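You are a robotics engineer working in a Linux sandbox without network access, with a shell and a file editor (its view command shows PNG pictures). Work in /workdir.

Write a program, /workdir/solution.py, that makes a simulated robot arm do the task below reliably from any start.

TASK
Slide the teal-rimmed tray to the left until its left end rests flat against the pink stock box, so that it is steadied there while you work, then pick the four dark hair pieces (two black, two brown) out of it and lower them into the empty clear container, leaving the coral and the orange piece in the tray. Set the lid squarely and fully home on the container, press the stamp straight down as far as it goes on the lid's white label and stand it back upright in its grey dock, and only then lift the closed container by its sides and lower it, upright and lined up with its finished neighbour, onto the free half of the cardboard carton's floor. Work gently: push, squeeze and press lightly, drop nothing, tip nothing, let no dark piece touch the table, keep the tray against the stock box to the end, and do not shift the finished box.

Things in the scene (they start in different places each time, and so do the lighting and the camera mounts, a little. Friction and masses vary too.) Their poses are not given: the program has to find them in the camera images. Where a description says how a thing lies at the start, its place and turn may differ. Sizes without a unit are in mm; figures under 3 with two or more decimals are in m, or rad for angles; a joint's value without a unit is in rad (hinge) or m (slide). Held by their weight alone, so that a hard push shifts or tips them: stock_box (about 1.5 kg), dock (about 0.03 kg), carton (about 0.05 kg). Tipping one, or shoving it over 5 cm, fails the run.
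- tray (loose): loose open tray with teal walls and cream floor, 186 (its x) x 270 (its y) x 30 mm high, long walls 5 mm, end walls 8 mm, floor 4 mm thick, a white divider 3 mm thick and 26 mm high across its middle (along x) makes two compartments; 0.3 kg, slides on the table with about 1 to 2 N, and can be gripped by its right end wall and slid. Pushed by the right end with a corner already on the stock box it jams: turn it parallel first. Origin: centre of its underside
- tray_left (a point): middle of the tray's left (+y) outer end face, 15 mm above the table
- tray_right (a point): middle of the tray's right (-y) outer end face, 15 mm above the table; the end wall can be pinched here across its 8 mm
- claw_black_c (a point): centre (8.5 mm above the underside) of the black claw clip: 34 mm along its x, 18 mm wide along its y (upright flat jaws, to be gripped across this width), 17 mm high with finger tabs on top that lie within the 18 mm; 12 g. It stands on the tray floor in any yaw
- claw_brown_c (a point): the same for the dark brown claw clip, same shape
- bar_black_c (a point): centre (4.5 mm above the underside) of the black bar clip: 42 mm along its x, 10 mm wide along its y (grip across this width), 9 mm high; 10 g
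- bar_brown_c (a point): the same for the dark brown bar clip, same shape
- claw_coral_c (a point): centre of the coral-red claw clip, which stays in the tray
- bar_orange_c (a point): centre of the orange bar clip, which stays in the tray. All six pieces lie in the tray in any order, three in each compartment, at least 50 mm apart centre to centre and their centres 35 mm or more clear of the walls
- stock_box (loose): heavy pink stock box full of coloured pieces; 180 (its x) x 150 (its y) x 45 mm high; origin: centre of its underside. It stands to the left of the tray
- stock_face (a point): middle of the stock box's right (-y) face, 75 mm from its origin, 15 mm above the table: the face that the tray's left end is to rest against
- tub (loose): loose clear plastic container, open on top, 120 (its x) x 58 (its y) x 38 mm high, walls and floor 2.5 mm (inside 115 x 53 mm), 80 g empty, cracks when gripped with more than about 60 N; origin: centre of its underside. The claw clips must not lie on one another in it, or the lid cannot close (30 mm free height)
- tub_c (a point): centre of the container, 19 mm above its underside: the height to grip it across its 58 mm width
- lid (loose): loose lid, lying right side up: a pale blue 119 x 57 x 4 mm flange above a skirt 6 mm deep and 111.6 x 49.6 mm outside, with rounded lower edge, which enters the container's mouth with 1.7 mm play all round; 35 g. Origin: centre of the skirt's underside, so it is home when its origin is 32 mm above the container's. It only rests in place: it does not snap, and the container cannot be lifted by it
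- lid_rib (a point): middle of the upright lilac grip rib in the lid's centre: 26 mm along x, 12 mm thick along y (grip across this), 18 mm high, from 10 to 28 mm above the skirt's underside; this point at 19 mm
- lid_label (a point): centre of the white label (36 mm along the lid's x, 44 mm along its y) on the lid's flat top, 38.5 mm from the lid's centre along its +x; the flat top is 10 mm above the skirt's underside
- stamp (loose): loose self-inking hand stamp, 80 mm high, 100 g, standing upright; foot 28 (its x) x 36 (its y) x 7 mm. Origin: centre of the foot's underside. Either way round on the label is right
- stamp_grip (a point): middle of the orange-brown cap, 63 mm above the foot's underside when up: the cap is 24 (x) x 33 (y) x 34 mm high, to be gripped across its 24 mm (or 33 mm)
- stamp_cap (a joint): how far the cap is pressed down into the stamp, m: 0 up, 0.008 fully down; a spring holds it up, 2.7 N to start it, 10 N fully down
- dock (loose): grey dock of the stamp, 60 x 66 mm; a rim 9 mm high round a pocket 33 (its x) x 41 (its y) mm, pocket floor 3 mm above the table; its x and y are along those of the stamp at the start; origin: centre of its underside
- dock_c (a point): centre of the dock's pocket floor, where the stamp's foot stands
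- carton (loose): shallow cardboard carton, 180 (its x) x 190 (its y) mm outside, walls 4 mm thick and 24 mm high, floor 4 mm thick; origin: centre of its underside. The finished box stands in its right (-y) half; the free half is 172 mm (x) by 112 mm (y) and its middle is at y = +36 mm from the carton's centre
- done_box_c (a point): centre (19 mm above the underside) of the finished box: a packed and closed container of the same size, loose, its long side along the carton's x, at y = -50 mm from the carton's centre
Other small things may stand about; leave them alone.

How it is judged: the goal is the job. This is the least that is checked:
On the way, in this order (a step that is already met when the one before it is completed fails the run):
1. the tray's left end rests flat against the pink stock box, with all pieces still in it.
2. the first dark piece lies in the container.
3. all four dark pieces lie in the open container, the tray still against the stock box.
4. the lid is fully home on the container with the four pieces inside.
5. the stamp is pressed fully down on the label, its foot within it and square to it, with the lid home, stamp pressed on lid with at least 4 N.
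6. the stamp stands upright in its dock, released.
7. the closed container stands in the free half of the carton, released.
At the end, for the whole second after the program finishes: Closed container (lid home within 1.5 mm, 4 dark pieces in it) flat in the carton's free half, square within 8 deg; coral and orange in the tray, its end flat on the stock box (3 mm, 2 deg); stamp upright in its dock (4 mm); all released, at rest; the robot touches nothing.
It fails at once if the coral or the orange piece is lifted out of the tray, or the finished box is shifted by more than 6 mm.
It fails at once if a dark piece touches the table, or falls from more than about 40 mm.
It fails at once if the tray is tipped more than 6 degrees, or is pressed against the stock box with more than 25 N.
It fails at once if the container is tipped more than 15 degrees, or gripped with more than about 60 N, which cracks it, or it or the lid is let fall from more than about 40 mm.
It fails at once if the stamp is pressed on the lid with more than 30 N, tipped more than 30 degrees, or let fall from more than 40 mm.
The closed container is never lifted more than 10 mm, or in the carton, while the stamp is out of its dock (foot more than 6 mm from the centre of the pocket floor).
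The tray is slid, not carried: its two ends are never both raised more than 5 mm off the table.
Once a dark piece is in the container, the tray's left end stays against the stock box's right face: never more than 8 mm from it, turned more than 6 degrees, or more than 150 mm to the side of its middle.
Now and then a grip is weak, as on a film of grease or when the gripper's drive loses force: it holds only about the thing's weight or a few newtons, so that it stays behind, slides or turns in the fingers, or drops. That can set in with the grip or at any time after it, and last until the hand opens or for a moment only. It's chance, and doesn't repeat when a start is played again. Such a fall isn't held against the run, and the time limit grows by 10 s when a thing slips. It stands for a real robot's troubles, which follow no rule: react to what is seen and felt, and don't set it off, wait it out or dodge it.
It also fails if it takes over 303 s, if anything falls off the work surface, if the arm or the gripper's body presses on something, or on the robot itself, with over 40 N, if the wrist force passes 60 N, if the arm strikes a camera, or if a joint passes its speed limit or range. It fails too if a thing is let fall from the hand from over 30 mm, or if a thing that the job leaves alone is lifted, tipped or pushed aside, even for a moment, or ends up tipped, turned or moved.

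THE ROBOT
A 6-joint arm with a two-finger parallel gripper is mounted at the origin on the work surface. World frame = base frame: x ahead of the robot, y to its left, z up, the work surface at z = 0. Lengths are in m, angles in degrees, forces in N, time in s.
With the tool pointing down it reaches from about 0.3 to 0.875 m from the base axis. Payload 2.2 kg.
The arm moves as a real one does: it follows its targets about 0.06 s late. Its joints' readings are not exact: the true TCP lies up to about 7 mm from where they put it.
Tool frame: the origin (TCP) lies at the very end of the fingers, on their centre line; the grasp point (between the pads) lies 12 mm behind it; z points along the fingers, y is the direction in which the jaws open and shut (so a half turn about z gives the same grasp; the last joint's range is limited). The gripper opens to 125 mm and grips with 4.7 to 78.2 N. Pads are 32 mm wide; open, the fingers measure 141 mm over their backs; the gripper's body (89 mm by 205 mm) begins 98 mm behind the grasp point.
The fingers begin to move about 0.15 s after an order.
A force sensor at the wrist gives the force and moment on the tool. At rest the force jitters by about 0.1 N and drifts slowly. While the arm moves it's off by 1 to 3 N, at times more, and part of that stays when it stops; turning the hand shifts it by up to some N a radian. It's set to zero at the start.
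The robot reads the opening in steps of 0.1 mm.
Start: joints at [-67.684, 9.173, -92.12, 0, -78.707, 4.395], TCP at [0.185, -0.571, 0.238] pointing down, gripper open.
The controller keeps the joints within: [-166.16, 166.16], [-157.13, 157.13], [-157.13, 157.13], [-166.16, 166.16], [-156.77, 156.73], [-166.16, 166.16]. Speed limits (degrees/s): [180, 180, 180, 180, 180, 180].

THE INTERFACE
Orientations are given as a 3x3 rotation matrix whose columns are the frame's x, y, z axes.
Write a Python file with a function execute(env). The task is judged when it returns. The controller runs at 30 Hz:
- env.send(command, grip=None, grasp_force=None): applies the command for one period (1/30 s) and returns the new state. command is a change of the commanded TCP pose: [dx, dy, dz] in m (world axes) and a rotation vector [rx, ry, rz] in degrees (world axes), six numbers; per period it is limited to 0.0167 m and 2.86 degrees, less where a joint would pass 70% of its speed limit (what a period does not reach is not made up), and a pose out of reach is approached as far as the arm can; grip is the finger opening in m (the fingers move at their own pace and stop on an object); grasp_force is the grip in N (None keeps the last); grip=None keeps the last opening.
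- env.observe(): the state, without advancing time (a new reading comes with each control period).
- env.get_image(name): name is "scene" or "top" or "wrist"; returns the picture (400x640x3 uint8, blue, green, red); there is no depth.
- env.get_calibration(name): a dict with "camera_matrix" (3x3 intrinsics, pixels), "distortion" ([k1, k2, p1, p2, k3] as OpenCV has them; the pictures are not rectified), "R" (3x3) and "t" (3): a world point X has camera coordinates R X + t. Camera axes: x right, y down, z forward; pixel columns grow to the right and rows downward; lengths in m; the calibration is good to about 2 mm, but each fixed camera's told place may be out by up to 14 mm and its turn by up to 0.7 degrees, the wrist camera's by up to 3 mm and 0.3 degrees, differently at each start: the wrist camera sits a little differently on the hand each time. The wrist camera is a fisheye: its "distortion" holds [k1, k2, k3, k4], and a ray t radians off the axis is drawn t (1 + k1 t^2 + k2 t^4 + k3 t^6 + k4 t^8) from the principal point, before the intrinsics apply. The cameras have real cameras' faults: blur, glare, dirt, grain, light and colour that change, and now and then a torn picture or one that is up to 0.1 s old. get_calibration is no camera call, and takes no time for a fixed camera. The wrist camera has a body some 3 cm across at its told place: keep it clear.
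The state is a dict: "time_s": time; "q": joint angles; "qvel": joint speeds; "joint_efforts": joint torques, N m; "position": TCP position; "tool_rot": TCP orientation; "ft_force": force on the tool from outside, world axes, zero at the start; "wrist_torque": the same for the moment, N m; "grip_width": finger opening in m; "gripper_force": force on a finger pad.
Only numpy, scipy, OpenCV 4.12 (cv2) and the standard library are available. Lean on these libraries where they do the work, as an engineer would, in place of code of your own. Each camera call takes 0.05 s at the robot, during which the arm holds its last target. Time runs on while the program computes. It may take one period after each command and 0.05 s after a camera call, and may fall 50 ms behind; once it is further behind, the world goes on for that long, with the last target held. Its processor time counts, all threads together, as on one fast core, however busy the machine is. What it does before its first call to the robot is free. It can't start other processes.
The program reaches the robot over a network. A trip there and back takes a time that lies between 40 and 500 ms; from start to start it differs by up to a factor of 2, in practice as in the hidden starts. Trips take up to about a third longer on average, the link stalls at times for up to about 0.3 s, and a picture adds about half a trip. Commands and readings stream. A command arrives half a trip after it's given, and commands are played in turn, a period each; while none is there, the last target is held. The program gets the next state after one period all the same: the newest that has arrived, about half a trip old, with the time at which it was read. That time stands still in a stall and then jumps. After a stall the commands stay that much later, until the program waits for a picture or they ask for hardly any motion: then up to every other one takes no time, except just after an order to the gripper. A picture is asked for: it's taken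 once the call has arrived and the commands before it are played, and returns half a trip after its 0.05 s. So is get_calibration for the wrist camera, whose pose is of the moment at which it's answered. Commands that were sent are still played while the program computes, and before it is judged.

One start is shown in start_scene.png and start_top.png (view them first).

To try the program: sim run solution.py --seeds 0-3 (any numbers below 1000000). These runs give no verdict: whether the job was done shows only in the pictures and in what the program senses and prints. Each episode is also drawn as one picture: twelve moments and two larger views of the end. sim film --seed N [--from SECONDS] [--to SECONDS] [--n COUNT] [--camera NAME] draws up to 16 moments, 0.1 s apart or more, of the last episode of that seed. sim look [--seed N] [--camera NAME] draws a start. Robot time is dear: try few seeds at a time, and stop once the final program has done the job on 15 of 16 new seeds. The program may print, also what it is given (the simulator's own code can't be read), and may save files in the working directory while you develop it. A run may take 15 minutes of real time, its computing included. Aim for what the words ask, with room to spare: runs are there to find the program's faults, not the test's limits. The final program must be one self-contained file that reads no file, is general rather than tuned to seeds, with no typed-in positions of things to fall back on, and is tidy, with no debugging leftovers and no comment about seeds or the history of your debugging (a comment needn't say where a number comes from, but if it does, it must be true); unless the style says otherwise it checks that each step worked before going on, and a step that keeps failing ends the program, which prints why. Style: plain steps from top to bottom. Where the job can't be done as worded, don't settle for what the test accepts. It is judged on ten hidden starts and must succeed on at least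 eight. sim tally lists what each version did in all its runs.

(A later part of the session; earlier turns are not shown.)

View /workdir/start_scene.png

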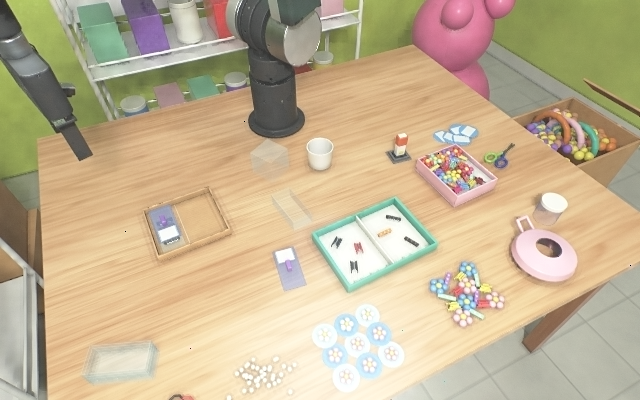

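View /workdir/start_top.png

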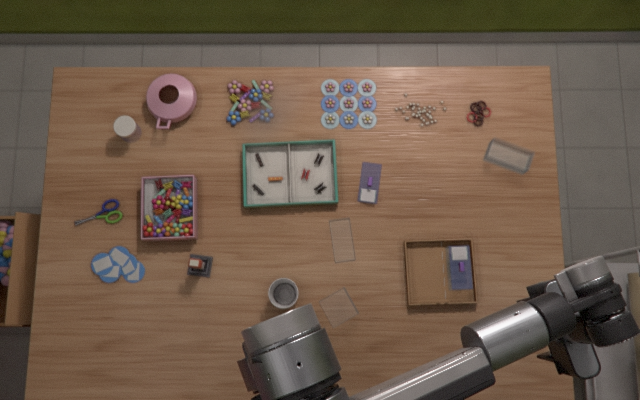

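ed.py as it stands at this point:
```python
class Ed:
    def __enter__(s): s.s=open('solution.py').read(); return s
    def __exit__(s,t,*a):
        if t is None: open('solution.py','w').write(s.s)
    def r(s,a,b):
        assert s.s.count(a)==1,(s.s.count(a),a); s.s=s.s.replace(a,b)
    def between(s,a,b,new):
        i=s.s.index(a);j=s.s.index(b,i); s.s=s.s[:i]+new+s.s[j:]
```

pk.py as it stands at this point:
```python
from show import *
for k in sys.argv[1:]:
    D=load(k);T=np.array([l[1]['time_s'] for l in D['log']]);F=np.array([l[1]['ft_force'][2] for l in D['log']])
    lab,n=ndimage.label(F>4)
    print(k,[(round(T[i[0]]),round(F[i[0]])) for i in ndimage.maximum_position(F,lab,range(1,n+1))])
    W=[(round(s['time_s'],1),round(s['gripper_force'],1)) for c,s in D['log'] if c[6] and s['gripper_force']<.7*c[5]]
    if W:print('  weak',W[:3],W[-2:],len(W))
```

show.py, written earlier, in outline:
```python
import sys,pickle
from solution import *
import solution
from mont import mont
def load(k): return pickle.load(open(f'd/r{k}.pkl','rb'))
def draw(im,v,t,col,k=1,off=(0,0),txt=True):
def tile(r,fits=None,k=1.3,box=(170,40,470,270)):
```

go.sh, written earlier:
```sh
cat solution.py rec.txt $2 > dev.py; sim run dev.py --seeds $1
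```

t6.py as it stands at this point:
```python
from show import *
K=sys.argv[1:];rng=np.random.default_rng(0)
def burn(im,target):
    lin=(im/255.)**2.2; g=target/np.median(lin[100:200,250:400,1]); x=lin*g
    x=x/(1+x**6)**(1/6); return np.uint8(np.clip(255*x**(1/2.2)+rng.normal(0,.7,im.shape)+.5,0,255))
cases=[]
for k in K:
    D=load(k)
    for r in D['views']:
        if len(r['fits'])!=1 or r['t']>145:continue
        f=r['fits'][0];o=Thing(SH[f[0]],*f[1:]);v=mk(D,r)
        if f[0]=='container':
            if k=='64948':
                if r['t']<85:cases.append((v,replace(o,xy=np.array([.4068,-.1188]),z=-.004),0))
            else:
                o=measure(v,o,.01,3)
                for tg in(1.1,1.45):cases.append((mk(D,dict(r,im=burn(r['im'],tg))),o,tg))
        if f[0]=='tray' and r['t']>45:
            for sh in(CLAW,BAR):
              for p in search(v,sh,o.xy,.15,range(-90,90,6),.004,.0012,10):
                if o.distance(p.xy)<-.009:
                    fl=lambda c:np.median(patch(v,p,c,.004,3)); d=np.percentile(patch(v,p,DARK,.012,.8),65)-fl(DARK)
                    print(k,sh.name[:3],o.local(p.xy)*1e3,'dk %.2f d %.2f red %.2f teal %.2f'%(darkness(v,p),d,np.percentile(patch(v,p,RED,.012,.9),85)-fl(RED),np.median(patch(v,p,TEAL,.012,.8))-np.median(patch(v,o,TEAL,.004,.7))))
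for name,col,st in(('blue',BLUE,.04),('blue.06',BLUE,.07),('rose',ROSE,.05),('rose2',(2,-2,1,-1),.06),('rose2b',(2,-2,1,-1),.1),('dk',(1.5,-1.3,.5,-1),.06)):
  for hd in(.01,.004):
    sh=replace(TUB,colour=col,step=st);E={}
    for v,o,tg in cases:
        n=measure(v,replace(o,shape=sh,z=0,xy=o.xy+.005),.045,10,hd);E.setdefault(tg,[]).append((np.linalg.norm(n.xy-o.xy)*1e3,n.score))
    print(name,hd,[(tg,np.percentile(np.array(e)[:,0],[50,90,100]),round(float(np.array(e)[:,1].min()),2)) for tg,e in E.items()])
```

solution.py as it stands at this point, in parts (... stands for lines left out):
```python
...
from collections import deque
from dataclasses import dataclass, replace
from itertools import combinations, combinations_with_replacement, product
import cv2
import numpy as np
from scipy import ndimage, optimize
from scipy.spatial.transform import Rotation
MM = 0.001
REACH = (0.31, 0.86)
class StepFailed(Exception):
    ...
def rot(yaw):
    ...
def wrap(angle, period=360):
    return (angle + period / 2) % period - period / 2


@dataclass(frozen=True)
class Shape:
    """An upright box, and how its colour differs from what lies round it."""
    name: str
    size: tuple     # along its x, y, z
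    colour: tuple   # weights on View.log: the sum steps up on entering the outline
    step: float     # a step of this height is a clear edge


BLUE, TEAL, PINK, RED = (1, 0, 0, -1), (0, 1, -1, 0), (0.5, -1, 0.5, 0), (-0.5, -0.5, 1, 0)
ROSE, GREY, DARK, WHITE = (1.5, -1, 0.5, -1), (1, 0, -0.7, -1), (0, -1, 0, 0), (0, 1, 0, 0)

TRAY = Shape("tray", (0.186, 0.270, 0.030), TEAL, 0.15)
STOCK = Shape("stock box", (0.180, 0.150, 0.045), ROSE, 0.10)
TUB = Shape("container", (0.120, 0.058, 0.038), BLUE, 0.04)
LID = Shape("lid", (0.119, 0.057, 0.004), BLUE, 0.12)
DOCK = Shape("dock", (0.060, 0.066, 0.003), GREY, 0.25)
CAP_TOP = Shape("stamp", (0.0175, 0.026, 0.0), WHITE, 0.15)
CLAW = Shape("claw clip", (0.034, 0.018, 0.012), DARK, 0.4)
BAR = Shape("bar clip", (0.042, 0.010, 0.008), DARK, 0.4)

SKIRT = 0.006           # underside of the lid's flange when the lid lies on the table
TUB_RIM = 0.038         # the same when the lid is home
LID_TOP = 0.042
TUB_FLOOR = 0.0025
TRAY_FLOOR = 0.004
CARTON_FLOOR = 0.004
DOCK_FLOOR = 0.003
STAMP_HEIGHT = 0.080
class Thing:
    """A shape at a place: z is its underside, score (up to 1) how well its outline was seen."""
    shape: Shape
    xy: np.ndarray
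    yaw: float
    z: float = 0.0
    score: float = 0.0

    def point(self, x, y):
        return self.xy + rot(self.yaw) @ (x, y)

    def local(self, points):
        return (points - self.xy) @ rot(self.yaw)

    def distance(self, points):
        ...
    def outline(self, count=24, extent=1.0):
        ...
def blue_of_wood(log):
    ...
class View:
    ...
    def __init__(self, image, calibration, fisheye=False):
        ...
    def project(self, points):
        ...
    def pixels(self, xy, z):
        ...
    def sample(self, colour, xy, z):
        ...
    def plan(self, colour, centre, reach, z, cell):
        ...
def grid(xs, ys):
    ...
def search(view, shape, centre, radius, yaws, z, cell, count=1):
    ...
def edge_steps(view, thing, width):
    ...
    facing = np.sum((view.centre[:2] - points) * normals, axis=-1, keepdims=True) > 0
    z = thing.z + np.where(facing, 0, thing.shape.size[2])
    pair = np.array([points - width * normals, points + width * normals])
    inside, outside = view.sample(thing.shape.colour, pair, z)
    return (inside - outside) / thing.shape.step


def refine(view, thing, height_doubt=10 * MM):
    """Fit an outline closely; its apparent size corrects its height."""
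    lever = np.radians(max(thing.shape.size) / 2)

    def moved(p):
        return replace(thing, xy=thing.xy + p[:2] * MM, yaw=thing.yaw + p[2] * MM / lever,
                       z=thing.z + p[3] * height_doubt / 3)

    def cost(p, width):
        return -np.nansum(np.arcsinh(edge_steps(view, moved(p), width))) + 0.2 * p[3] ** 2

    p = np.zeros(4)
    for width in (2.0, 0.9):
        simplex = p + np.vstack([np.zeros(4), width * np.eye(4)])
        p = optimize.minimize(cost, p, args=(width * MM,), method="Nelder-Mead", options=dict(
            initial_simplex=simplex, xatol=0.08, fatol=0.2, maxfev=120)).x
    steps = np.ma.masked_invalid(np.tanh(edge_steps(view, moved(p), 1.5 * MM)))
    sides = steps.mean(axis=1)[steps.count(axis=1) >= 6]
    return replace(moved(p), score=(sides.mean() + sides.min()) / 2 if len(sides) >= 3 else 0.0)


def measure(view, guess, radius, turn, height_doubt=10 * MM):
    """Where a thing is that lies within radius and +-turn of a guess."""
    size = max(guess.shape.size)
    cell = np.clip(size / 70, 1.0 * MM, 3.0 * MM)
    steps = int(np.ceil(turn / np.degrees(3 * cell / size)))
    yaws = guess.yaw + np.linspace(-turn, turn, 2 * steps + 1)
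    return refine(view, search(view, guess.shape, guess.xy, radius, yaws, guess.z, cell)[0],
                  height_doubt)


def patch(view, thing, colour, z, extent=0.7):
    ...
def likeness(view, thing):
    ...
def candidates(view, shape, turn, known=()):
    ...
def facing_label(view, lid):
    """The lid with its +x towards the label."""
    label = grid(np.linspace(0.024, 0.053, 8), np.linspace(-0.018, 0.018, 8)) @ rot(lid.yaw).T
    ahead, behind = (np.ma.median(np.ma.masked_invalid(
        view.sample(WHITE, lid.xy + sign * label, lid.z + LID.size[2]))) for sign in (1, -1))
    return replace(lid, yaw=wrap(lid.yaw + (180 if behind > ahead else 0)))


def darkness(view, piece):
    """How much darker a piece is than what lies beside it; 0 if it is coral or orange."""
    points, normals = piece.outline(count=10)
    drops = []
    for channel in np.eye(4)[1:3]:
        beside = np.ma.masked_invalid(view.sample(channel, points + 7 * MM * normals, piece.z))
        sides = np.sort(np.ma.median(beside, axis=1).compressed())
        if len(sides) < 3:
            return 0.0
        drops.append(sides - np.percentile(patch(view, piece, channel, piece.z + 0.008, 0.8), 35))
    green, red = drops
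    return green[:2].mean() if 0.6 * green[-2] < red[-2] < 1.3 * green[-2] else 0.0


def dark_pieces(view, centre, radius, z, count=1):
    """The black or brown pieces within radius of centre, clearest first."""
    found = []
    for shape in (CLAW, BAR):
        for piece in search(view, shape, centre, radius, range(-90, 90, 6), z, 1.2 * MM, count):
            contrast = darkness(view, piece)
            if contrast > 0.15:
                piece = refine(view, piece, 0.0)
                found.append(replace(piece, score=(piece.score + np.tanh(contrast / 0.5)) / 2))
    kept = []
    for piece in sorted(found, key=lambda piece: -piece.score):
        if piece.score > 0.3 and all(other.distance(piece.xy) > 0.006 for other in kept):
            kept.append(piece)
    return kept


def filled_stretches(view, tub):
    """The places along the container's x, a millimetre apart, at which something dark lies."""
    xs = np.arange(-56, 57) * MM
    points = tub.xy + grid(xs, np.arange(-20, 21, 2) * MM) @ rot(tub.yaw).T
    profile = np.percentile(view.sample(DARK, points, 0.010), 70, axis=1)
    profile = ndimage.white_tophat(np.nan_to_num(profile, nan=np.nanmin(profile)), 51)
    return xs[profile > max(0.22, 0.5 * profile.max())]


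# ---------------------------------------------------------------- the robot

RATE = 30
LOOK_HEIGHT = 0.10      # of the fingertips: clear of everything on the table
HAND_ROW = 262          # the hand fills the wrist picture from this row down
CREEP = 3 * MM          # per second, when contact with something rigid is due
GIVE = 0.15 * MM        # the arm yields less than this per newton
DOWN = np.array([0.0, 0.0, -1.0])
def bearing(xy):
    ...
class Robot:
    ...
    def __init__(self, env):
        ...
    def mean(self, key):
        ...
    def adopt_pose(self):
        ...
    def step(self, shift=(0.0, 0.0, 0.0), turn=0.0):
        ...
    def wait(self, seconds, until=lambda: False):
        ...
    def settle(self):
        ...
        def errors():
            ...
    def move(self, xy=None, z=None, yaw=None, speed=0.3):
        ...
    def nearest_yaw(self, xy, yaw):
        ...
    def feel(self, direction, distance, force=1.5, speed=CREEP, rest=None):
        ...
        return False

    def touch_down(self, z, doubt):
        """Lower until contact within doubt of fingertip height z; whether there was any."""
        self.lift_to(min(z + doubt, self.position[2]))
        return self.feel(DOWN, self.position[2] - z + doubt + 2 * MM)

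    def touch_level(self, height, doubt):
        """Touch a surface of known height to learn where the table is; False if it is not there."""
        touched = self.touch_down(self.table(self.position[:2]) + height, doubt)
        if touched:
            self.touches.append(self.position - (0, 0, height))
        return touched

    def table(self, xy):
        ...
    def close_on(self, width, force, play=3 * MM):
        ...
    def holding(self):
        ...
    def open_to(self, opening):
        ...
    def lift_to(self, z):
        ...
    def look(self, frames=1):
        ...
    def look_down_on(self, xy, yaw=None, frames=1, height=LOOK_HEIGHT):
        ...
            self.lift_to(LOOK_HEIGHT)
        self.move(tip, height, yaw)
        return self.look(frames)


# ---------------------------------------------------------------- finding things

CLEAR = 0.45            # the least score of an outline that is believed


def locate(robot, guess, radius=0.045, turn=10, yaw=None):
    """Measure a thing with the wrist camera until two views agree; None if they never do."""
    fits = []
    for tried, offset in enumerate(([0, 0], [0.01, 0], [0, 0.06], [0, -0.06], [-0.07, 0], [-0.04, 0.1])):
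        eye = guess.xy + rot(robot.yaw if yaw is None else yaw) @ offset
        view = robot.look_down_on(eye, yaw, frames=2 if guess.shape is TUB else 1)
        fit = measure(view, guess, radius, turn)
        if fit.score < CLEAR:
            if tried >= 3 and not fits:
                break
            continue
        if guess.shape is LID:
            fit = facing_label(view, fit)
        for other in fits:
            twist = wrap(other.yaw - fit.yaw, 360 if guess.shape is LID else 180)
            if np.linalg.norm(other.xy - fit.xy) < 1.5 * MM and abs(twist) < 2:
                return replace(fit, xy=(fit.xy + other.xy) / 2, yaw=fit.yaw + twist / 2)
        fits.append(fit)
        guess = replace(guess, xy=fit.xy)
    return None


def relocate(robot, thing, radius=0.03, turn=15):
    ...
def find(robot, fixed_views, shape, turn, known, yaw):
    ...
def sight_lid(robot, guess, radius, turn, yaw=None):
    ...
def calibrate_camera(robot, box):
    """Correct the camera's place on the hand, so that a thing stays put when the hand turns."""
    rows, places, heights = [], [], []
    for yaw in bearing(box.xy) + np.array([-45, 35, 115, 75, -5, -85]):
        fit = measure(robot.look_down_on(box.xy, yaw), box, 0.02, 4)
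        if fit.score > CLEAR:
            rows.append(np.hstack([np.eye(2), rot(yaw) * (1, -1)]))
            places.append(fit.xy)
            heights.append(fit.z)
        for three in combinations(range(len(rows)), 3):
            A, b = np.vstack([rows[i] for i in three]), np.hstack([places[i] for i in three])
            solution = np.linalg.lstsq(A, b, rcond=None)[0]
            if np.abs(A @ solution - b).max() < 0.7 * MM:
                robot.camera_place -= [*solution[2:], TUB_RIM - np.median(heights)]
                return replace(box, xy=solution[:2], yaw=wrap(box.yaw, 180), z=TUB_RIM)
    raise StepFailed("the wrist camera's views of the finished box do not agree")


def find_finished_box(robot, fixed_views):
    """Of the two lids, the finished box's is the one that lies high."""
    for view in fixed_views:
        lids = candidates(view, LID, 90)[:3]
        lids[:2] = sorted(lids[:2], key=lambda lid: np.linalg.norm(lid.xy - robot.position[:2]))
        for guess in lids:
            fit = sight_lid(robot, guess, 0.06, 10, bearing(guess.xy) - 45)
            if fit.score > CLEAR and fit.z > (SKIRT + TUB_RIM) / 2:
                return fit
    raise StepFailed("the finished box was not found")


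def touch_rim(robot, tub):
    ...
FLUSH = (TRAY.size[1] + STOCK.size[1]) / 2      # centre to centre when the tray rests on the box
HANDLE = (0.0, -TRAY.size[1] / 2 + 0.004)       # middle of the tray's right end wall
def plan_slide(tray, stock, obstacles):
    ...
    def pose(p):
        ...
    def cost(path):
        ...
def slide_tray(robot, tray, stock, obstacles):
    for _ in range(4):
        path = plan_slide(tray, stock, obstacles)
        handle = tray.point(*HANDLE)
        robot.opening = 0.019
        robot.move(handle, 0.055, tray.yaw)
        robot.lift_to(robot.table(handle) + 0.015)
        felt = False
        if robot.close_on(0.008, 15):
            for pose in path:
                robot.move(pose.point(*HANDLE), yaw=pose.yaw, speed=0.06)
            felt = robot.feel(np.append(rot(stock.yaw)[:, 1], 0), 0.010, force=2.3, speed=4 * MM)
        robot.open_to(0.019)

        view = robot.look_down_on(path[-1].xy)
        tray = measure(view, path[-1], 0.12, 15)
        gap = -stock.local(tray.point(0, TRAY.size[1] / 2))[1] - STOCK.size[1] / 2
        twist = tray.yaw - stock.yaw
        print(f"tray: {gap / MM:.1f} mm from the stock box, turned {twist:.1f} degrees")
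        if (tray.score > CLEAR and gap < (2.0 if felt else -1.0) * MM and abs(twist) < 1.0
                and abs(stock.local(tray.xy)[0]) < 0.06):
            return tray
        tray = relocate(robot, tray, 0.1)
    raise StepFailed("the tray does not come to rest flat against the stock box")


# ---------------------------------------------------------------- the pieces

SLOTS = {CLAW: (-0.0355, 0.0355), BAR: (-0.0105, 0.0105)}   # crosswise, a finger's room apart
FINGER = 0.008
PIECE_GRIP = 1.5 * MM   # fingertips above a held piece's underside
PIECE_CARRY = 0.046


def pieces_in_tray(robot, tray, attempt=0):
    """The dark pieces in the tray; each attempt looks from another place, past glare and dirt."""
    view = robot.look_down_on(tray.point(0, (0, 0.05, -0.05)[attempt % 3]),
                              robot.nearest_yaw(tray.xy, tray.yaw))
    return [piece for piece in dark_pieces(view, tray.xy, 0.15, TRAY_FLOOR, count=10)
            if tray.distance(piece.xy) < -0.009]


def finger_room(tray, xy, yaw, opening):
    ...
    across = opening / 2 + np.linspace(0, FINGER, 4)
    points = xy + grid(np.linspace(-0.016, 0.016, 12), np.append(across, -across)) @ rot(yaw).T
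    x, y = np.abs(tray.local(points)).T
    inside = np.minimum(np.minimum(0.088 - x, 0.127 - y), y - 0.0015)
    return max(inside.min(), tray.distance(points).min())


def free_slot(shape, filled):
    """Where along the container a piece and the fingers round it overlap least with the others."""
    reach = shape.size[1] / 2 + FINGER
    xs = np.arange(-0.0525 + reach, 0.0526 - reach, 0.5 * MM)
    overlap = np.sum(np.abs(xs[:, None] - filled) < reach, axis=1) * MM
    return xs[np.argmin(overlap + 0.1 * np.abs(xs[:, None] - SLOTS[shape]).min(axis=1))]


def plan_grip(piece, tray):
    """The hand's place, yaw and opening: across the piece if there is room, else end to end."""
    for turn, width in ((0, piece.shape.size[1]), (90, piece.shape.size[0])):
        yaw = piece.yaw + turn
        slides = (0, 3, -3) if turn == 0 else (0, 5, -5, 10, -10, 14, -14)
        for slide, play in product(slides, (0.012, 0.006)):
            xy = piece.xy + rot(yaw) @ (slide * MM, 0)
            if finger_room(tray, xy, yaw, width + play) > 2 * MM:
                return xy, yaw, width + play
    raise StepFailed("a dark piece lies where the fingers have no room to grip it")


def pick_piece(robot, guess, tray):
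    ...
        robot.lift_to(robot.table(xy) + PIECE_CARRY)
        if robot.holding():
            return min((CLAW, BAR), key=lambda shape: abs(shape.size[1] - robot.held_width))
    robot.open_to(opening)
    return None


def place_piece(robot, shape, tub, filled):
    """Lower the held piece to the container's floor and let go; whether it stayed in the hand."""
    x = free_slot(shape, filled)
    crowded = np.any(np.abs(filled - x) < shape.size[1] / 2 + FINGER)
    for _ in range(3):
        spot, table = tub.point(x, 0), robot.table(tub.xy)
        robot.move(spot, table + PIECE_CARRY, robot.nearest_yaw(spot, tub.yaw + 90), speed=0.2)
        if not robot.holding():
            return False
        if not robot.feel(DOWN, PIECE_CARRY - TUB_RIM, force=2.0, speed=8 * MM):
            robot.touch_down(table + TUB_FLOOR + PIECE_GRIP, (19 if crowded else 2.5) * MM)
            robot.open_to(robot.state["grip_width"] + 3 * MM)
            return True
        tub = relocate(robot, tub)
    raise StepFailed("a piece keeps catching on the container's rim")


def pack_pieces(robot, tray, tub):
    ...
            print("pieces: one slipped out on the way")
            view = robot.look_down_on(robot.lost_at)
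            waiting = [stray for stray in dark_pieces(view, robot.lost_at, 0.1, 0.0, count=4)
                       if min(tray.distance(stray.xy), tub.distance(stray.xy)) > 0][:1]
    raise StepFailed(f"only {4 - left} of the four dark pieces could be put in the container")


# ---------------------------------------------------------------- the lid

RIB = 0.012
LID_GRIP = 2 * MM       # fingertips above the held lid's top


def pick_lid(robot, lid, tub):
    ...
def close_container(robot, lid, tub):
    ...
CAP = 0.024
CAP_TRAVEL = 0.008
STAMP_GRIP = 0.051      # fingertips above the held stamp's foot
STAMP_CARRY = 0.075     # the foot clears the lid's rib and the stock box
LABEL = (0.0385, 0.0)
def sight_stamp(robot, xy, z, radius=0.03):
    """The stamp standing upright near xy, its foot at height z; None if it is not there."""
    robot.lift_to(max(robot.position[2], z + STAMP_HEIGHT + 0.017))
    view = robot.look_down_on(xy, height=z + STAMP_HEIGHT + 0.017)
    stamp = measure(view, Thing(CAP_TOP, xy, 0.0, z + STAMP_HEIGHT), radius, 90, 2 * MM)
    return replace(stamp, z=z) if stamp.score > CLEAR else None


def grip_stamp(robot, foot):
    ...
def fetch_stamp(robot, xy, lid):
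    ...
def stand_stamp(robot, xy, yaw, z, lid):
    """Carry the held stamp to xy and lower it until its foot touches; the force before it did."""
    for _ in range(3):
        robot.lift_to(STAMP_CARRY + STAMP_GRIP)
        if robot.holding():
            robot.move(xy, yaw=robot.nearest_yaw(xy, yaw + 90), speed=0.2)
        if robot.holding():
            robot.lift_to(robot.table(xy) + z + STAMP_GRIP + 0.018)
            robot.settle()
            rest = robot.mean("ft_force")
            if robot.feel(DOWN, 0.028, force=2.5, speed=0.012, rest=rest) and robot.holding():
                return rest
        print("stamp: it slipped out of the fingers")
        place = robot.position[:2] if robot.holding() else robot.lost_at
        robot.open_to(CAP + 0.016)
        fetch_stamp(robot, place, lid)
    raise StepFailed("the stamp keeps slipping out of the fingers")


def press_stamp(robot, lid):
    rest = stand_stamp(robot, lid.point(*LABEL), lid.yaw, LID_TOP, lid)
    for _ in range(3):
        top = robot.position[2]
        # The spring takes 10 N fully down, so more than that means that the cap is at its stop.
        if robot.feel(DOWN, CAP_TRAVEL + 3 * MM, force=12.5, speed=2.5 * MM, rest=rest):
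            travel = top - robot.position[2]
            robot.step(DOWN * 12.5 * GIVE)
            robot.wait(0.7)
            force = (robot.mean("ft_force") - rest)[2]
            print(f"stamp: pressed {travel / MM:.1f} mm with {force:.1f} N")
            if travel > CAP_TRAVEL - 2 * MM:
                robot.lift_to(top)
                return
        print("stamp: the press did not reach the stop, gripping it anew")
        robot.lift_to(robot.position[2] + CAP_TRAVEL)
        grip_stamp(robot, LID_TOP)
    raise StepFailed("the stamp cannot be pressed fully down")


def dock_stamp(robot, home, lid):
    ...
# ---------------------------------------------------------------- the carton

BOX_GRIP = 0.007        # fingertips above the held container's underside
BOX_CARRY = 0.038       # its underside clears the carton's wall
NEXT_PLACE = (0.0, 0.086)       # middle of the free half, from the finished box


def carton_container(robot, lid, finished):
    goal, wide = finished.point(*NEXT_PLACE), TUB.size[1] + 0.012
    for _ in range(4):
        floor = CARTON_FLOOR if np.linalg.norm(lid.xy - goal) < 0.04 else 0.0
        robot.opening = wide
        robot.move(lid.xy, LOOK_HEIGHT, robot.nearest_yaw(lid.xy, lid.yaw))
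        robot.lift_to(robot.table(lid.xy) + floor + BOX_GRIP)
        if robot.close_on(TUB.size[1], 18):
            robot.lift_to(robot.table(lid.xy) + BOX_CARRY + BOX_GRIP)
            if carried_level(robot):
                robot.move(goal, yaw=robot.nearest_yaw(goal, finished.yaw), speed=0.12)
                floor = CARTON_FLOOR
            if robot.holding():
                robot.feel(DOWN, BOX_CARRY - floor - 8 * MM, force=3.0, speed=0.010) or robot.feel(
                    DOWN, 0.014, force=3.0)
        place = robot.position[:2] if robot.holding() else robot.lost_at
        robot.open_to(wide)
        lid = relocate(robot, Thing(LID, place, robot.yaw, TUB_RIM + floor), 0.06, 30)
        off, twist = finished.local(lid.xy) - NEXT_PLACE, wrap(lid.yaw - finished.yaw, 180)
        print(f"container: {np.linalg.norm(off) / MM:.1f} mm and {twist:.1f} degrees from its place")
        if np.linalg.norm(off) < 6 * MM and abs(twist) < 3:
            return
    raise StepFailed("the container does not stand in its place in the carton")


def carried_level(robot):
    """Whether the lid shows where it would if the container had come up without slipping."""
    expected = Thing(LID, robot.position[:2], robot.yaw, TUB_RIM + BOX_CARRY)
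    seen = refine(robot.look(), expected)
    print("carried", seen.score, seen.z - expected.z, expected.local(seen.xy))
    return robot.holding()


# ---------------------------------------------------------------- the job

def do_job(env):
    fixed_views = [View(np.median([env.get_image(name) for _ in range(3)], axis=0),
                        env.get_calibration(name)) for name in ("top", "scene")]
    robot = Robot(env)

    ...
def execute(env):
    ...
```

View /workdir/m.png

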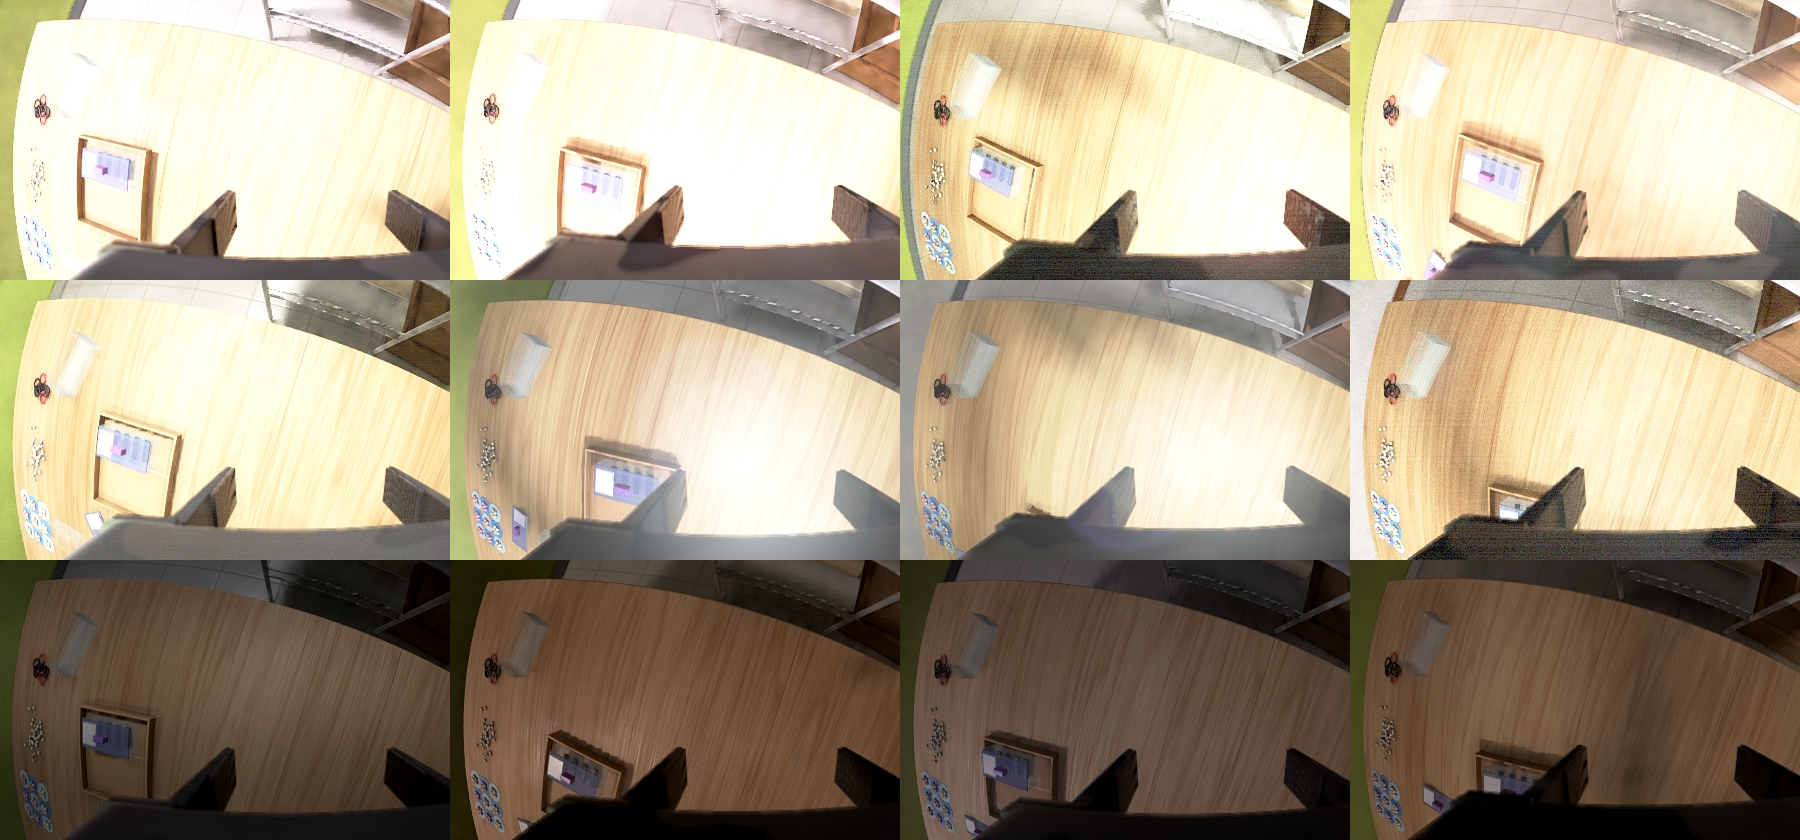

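```bash
cd /workdir; python3 - <<'E'
from ed import *
with Ed() as e:
    e.r("    step: float     # a step of this height is a clear edge\n","    step: float     # a step of this height is a clear edge\n    clear: float = 0.45         # the least score at which the outline is believed\n    doubt: float = 10 * MM      # how freely its apparent size may correct its height\n")
    e.r("(0.120, 0.058, 0.038), BLUE, 0.04)","(0.120, 0.058, 0.038), GLASS, 0.06, clear=0.65, doubt=4 * MM)")
    e.r("ROSE, GREY, DARK, WHITE = (1.5, -1, 0.5, -1), (1, 0, -0.7, -1), (0, -1, 0, 0), (0, 1, 0, 0)","ROSE, GLASS, GREY = (1.5, -1, 0.5, -1), (1.5, -1.3, 0.5, -1), (1, 0, -0.7, -1)\nDARK, WHITE = (0, -1, 0, 0), (0, 1, 0, 0)")
    e.r("WHITE, 0.15)","WHITE, 0.15, doubt=2 * MM)")
    e.s=e.s.replace("DARK, 0.4)","DARK, 0.4, clear=0.35, doubt=0.0)")
    e.r("    def point(self, x, y):","    @property\n    def clear(self):\n        return self.score > self.shape.clear\n\n    def point(self, x, y):")
    e.r("def refine(view, thing, height_doubt=10 * MM)","def refine(view, thing)")
    e.r("p[3] * height_doubt / 3","p[3] * thing.shape.doubt / 3")
    e.r("turn, height_doubt=10 * MM)","turn)")
    e.r("cell)[0],\n                  height_doubt)","cell)[0])")
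    e.r("radius, 90, 2 * MM)","radius, 90)")
    e.r("CLEAR = 0.45            # the least score of an outline that is believed\n\n\n","")
    e.s=e.s.replace("fit.score < CLEAR","not fit.clear").replace(".score > CLEAR",".clear")
    e.between("def darkness","# ---------------------------------------------------------------- the robot",'''def darkness(view, piece):
    """How much darker a piece is than the two darker of its sides; 0 if it is coral or orange."""
    points, normals = piece.outline(count=10)
    beside = np.ma.masked_invalid(view.sample(DARK, points + 7 * MM * normals, piece.z))
    inside = np.percentile(patch(view, piece, DARK, piece.z + 0.008, 0.8), 65)
    darker = np.sort(inside - np.ma.median(beside, axis=1).compressed())
    redder = (np.percentile(patch(view, piece, RED, piece.z + 0.008, 1.0), 88)
              - np.median(patch(view, piece, RED, piece.z, 3.0)))
    return darker[:2].mean() if len(darker) >= 3 and redder < 0.38 * darker[-2] else 0.0


def dark_pieces(view, centre, radius, z, count=1):
    """The black or brown pieces within radius of centre, clearest first."""
    found = []
    for shape in (CLAW, BAR):
        for piece in search(view, shape, centre, radius, range(-90, 90, 6), z, 1.2 * MM, count):
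            if darkness(view, piece) > 0.15:
                piece = refine(view, piece)
                contrast = np.tanh(darkness(view, piece) / 0.5)
                if contrast > 0:
                    found.append(replace(piece, score=(piece.score + contrast) / 2))
    kept = []
    for piece in sorted(found, key=lambda piece: -piece.score):
        body = np.vstack([*piece.outline()[0], piece.xy])
        if piece.clear and all(other.distance(body).min() > -3 * MM for other in kept):
            kept.append(piece)
    return kept


''')
    e.between("    def feel(","    def touch_level",'''    def feel(self, direction, distance, force=1.5, brisk=0.0, rest=None):
        """Creep along until something pushes back; False if nothing does within distance.

        brisk is the first part of the way, where no contact is due. rest is the force reading when
        nothing pushes. The target never runs far ahead of the reported place, which bounds the
        force on a rigid thing however late the readings come.
        """
        if rest is None:
            self.settle()
            rest = self.mean("ft_force")
        start = self.position
        for tick in range(int(RATE * (1.5 + 2 * distance / CREEP))):
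            gone, sent = (self.state["position"] - start) @ direction, (self.position - start) @ direction
            if min((rest - self.recent[i]["ft_force"]) @ direction for i in (-1, -2)) > force:
                self.step(direction * (gone - sent))
                return True
            if gone > distance:
                break
            speed = np.clip(CREEP + 4 * (brisk - sent), CREEP, BRISK)
            lead = 0.4 * (BRISK if gone < brisk else CREEP) + 0.5 * MM + force * GIVE
            self.step(direction * np.clip(gone + lead - sent, 0, speed / RATE * min(1, (tick + 1) / 5)))
        return False

    def touch_down(self, z, doubt):
        """Lower through free air, then creep, to a contact within doubt of fingertip height z."""
        self.lift_to(min(z + doubt, self.position[2]))
        return self.feel(DOWN, self.position[2] - z + doubt + 2 * MM)

    def set_down(self, z, doubt, force=2.0, rest=None):
        """Like touch_down, but feeling for obstacles all the way."""
        way = self.position[2] - z
        return self.feel(DOWN, way + doubt + 3 * MM, force, way - doubt, rest)

''')
    e.r("GIVE = ","BRISK = 12 * MM         # per second, when it is only possible\nGIVE = ")
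    e.r("0.010, force=2.3, speed=4 * MM","0.010, force=2.3")
    e.r("force=12.5, speed=2.5 * MM, rest","force=12.5, rest")
    e.r("robot.feel(DOWN, 0.028, force=2.5, speed=0.012, rest=rest)","robot.set_down(robot.table(xy) + z + STAMP_GRIP, 3 * MM, 2.5, rest)")
    e.r('''    return [piece for piece in dark_pieces(view, tray.xy, 0.15, TRAY_FLOOR, count=10)
            if tray.distance(piece.xy) < -0.009]
''','''    floor = np.median(patch(view, tray, TEAL, TRAY_FLOOR))
    found = [piece for piece in dark_pieces(view, tray.xy, 0.15, TRAY_FLOOR, count=10)
             if tray.distance(piece.xy) < -0.009
             and np.median(patch(view, piece, TEAL, 0.012)) < floor + 0.08]
    # A dark spot by a wall is more likely a shadow, so it comes last.
    return sorted(found, key=lambda piece: 0.25 * (tray.distance(piece.xy) > -0.028) - piece.score)


def inspect_tub(robot, tub):
    """The container, measured anew if it has moved, and the pieces seen in it."""
    view = robot.look_down_on(tub.xy)
    seen = measure(view, tub, 0.03, 8)
    if seen.clear and np.abs(seen.outline()[0] - tub.outline()[0]).max() > 2 * MM:
        tub = locate(robot, seen, 0.02) or tub
    pieces = dark_pieces(view, tub.xy, 0.06, TUB_FLOOR, count=5)
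    return tub, [piece for piece in pieces if tub.distance(piece.xy) < -0.004 and piece.score > 0.45]
''')
    e.between("def free_slot","def plan_grip",'''def free_slot(shape, tub, packed):
    """The place in the container where a piece and the fingers overlap least with the others."""
    half = shape.size[1] / 2
    xs = np.arange(-0.0545 + half + FINGER, 0.0546 - half - FINGER, 0.5 * MM)
    cost = 0.1 * np.abs(xs[:, None] - SLOTS[shape]).min(axis=1)
    for other in packed:
        span = tub.local(other.outline()[0])[..., 0]
        for reach in (half, half + FINGER):
            cost += np.maximum(np.minimum(xs + reach, span.max()) - np.maximum(xs - reach, span.min()), 0)
    return Thing(shape, tub.point(xs[np.argmin(cost)], 0), tub.yaw + 90)


''')
    e.between("def place_piece","# ---------------------------------------------------------------- the lid",'''def place_piece(robot, shape, tub, packed):
    """Lower the held piece into the container and let go; where it lies, or None if it was lost."""
    for attempt in range(3):
        slot, table = free_slot(shape, tub, packed), robot.table(tub.xy)
        robot.move(slot.xy, table + PIECE_CARRY, robot.nearest_yaw(slot.xy, slot.yaw), speed=0.2)
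        if not robot.holding():
            return None
        floor = table + TUB_FLOOR + PIECE_GRIP
        robot.set_down(floor, 2 * MM)
        # At a second try it may rest on a neighbour, as long as the lid can still close over it.
        if not robot.held_width or robot.position[2] - floor < (HEADROOM[shape] if attempt else 5 * MM):
            robot.open_to(shape.size[1] + 3 * MM)
            return slot
        print("pieces: one met something on its way down")
        tub, seen = inspect_tub(robot, tub)
        packed = seen if len(seen) >= len(packed) else packed
    raise StepFailed("a piece cannot be lowered to the container's floor")


def pack_pieces(robot, tray, tub):
    waiting, packed = [], []
    for attempt in range(10):
        waiting = waiting or pieces_in_tray(robot, tray, attempt)[:4 - len(packed)]
        # The claw clips go in first, at the two ends, so that they cannot lie on anything.
        waiting.sort(key=lambda piece: (piece.shape is CLAW, piece.score))
        shape = pick_piece(robot, waiting.pop(), tray) if waiting else None
        if shape is None:
            print("pieces: none came up")
            waiting = []
            continue
        placed = place_piece(robot, shape, tub, packed)
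        tub, seen = inspect_tub(robot, tub)
        if len(seen) > len(packed):
            packed = seen[:len(packed) + 1]
        elif placed:
            packed.append(placed)
        else:
            print("pieces: one slipped out on the way")
            view = robot.look_down_on(robot.lost_at)
            waiting = [stray for stray in dark_pieces(view, robot.lost_at, 0.12, 0.0, count=6)
                       if stray.score > 0.55 and min(tray.distance(stray.xy), tub.distance(stray.xy)) > 0]
            del waiting[1:]
        print(f"pieces: {len(packed)} in the container, {len(seen)} seen there")
        if len(packed) == 4:
            return tub
    raise StepFailed(f"only {len(packed)} of the four dark pieces could be put in the container")


''')
    e.r("FINGER = 0.008","HEADROOM = {CLAW: 0.011, BAR: 0.019}    # how high its underside may lie under the lid\nFINGER = 0.008")
    e.between("def carton_container","# ---------------------------------------------------------------- the job",'''def lift_container(robot, rise):
    """Raise the gripped container; whether its lid was seen to come up with the hand."""
    z = robot.position[2] - BOX_GRIP + TUB_RIM
    before = refine(robot.look(), Thing(LID, robot.position[:2], robot.yaw, z))
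    robot.lift_to(robot.position[2] + rise)
    after = refine(robot.look(), replace(before, z=before.z + rise))
    return robot.holding() and abs(after.z - before.z - rise) < 5 * MM and after.score > before.score / 2


def carton_container(robot, lid, finished):
    goal, wide = finished.point(*NEXT_PLACE), TUB.size[1] + 0.012
    floor = 0.0
    for _ in range(4):
        robot.opening = wide
        robot.move(lid.xy, LOOK_HEIGHT, robot.nearest_yaw(lid.xy, lid.yaw))
        robot.lift_to(robot.table(lid.xy) + floor + BOX_GRIP)
        if robot.close_on(TUB.size[1], 18) and lift_container(robot, BOX_CARRY - floor):
            robot.move(goal, yaw=robot.nearest_yaw(goal, finished.yaw), speed=0.12)
            floor = CARTON_FLOOR
        if robot.holding():
            robot.set_down(robot.table(robot.position[:2]) + floor + BOX_GRIP, 4 * MM, force=3.0)
        place = robot.position[:2] if robot.holding() else robot.lost_at
        robot.open_to(wide)
        lid = relocate(robot, Thing(LID, place, robot.yaw, TUB_RIM + floor), 0.06, 30)
        off, twist = finished.local(lid.xy) - NEXT_PLACE, wrap(lid.yaw - finished.yaw, 180)
        print(f"container: {np.linalg.norm(off) / MM:.1f} mm and {twist:.1f} degrees from its place")
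        if np.linalg.norm(off) < 6 * MM and abs(twist) < 3:
            return
    raise StepFailed("the container does not stand in its place in the carton")


''')
E
sed -i 's/,.045,10,hd)/,.045,10)/' t6.py; sh go.sh 23,24,35,0 2>&1
```

```text
seed 23: ran (196.08 s, 3.82 s of it while the program computed)
  peaks (forces smoothed over 0.04 s; joint_speed as a share of its limit): {'wrist_N': 13.94, 'joint_speed': 0.49}
  printed:
      49.5 tray: 0.1 mm from the stock box, turned -0.2 degrees
      68.9 pieces: 1 in the container, 1 seen there
      85.9 pieces: 2 in the container, 2 seen there
     103.6 pieces: 3 in the container, 3 seen there
     122.9 pieces: 4 in the container, 4 seen there
     142.9 lid: its top is -0.0 mm above home
     165.4 stamp: pressed 8.1 mm with 14.7 N
     177.2 stamp: stands 0.5 mm from where it stood
     194.3 container: 0.3 mm and 0.2 degrees from its place
     194.3 Done.
    KEY 43177 cam [  68.1  -21.2 -201.7] touch [[633.8, -156.9, -4.1], [533.3, 73.6, -3.5], [488.9, 28.7, -3.3], [591.7, 177.7, -3.8]]
seed 24: ran (60.17 s, 1.82 s of it while the program computed)
  peaks (forces smoothed over 0.04 s; joint_speed as a share of its limit): {'wrist_N': 5.01, 'joint_speed': 0.49}
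  printed:
      58.0 Stopped: the container was not found.
    KEY 06779 cam [  64.2  -17.8 -204.6] touch []
seed 35: ran (194.74 s, 3.79 s of it while the program computed)
  peaks (forces smoothed over 0.04 s; joint_speed as a share of its limit): {'wrist_N': 14.42, 'joint_speed': 0.61}
  printed:
      47.3 tray: -1.8 mm from the stock box, turned 0.3 degrees
      66.2 pieces: 1 in the container, 1 seen there
      82.5 pieces: 2 in the container, 2 seen there
     100.8 pieces: 3 in the container, 3 seen there
     119.5 pieces: 4 in the container, 4 seen there
     139.9 lid: its top is -0.0 mm above home
     163.0 stamp: pressed 8.1 mm with 13.8 N
     174.9 stamp: stands 1.3 mm from where it stood
     193.0 container: 0.8 mm and -0.3 degrees from its place
     193.0 Done.
    KEY 10384 cam [  68.7  -20.4 -205.9] touch [[625.0, -57.7, -4.0], [467.9, 114.0, -3.3], [448.5, 276.3, -3.4], [551.2, 112.6, -3.6]]
seed 0: ran (198.84 s, 4.05 s of it while the program computed)
  peaks (forces smoothed over 0.04 s; joint_speed as a share of its limit): {'wrist_N': 15.83, 'joint_speed': 0.6}
  printed:
      49.0 tray: -0.7 mm from the stock box, turned -0.1 degrees
      69.1 pieces: 1 in the container, 1 seen there
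      86.6 pieces: 2 in the container, 2 seen there
     105.4 pieces: 3 in the container, 3 seen there
     124.3 pieces: 4 in the container, 4 seen there
     146.0 lid: its top is -0.0 mm above home
     167.8 stamp: pressed 8.1 mm with 17.4 N
     179.0 stamp: stands 0.8 mm from where it stood
     197.2 container: 0.7 mm and -0.2 degrees from its place
     197.2 Done.
    KEY 64948 cam [  68.6  -20.4 -201.8] touch [[405.7, -119.1, -3.2], [429.1, 82.3, -3.1], [513.8, 90.6, -3.4], [471.9, 161.6, -3.4]]
seed 0 drawn, picture: /workdir/pics/film_15_0.png
seed 23 drawn, picture: /workdir/pics/film_15_23.png
seed 24 drawn, picture: /workdir/pics/film_15_24.png
seed 35 drawn, picture: /workdir/pics/film_15_35.png
4 run
```

```bash
cd /workdir; python3 pk.py 43177 10384 64948; python3 show.py v 06779 0 40; python3 - <<'E'
from show import *
D=load('06779');V=[r for r in D['views'] if r['fish'] and r['fits'] and r['fits'][0][0]=='container'][:4]
V=[r for r in D['views'] if r['fish']][4:6]+V
mont([D['views'][0]['im'],D['views'][1]['im']]+[np.uint8(255*(r['im']/255.)**8) for r in V],3)
E
```

View /workdir/m.png

```text
43177 [(27, 5), (57, 7), (66, 7), (83, 5), (92, 8), (101, 5), (110, 6), (120, 4), (120, 4), (120, 4), (131, 8), (140, 7), (143, 7), (165, 13), (190, 5)]
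10384 [(26, 4), (54, 7), (63, 5), (79, 4), (89, 7), (98, 6), (107, 6), (117, 4), (129, 7), (138, 7), (140, 7), (162, 13), (189, 5)]
64948 [(26, 12), (46, 6), (57, 8), (66, 12), (84, 10), (93, 7), (102, 8), (112, 7), (121, 7), (134, 5), (144, 8), (146, 8), (168, 16), (193, 7)]
6.5 lid [ 430.  -454.8] yaw 3.5 z 38.0 sc 0.78
6.5 lid [ 451.1 -453.7] yaw 3.2 z 32.1 sc 0.49
7.7 lid [ 430.1 -455. ] yaw 3.4 z 37.4 sc 0.84
9.9 lid [ 429.2 -450.1] yaw 3.2 z 37.6 sc 0.80
12.5 lid [ 424.2 -450.2] yaw 3.3 z 37.4 sc 0.86
15.8 lid [ 403.9 -214.1] yaw 46.3 z 3.7 sc 0.85
17.1 lid [ 403.3 -214.4] yaw 46.1 z 4.1 sc 0.84
19.4 container [ 592.9 -209.4] yaw -7.0 z 0.4 sc 0.70
21.5 container [ 592.4 -211.3] yaw -7.4 z -4.1 sc 0.45
23.5 container [ 593.6 -208.3] yaw -7.2 z 4.0 sc 0.65
25.8 container [ 598.6 -210.3] yaw -6.8 z -5.6 sc 0.46
28.0 container [ 590.  -209.9] yaw -7.3 z -4.9 sc 0.70
30.1 container [ 590.9 -208.5] yaw -7.4 z -1.7 sc 0.69
33.3 container [  51.  -462.7] yaw 4.1 z 1.0 sc 0.11
34.8 container [  53.  -464.7] yaw 2.3 z -1.5 sc 0.15
37.0 container [  53.9 -493.6] yaw 4.5 z -0.7 sc 0.11
39.5 container [  54.9 -523.4] yaw 4.0 z 0.9 sc 0.17
[(7, 'calibrate_camera'), (12, 'find'), (17, 'find')]
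```

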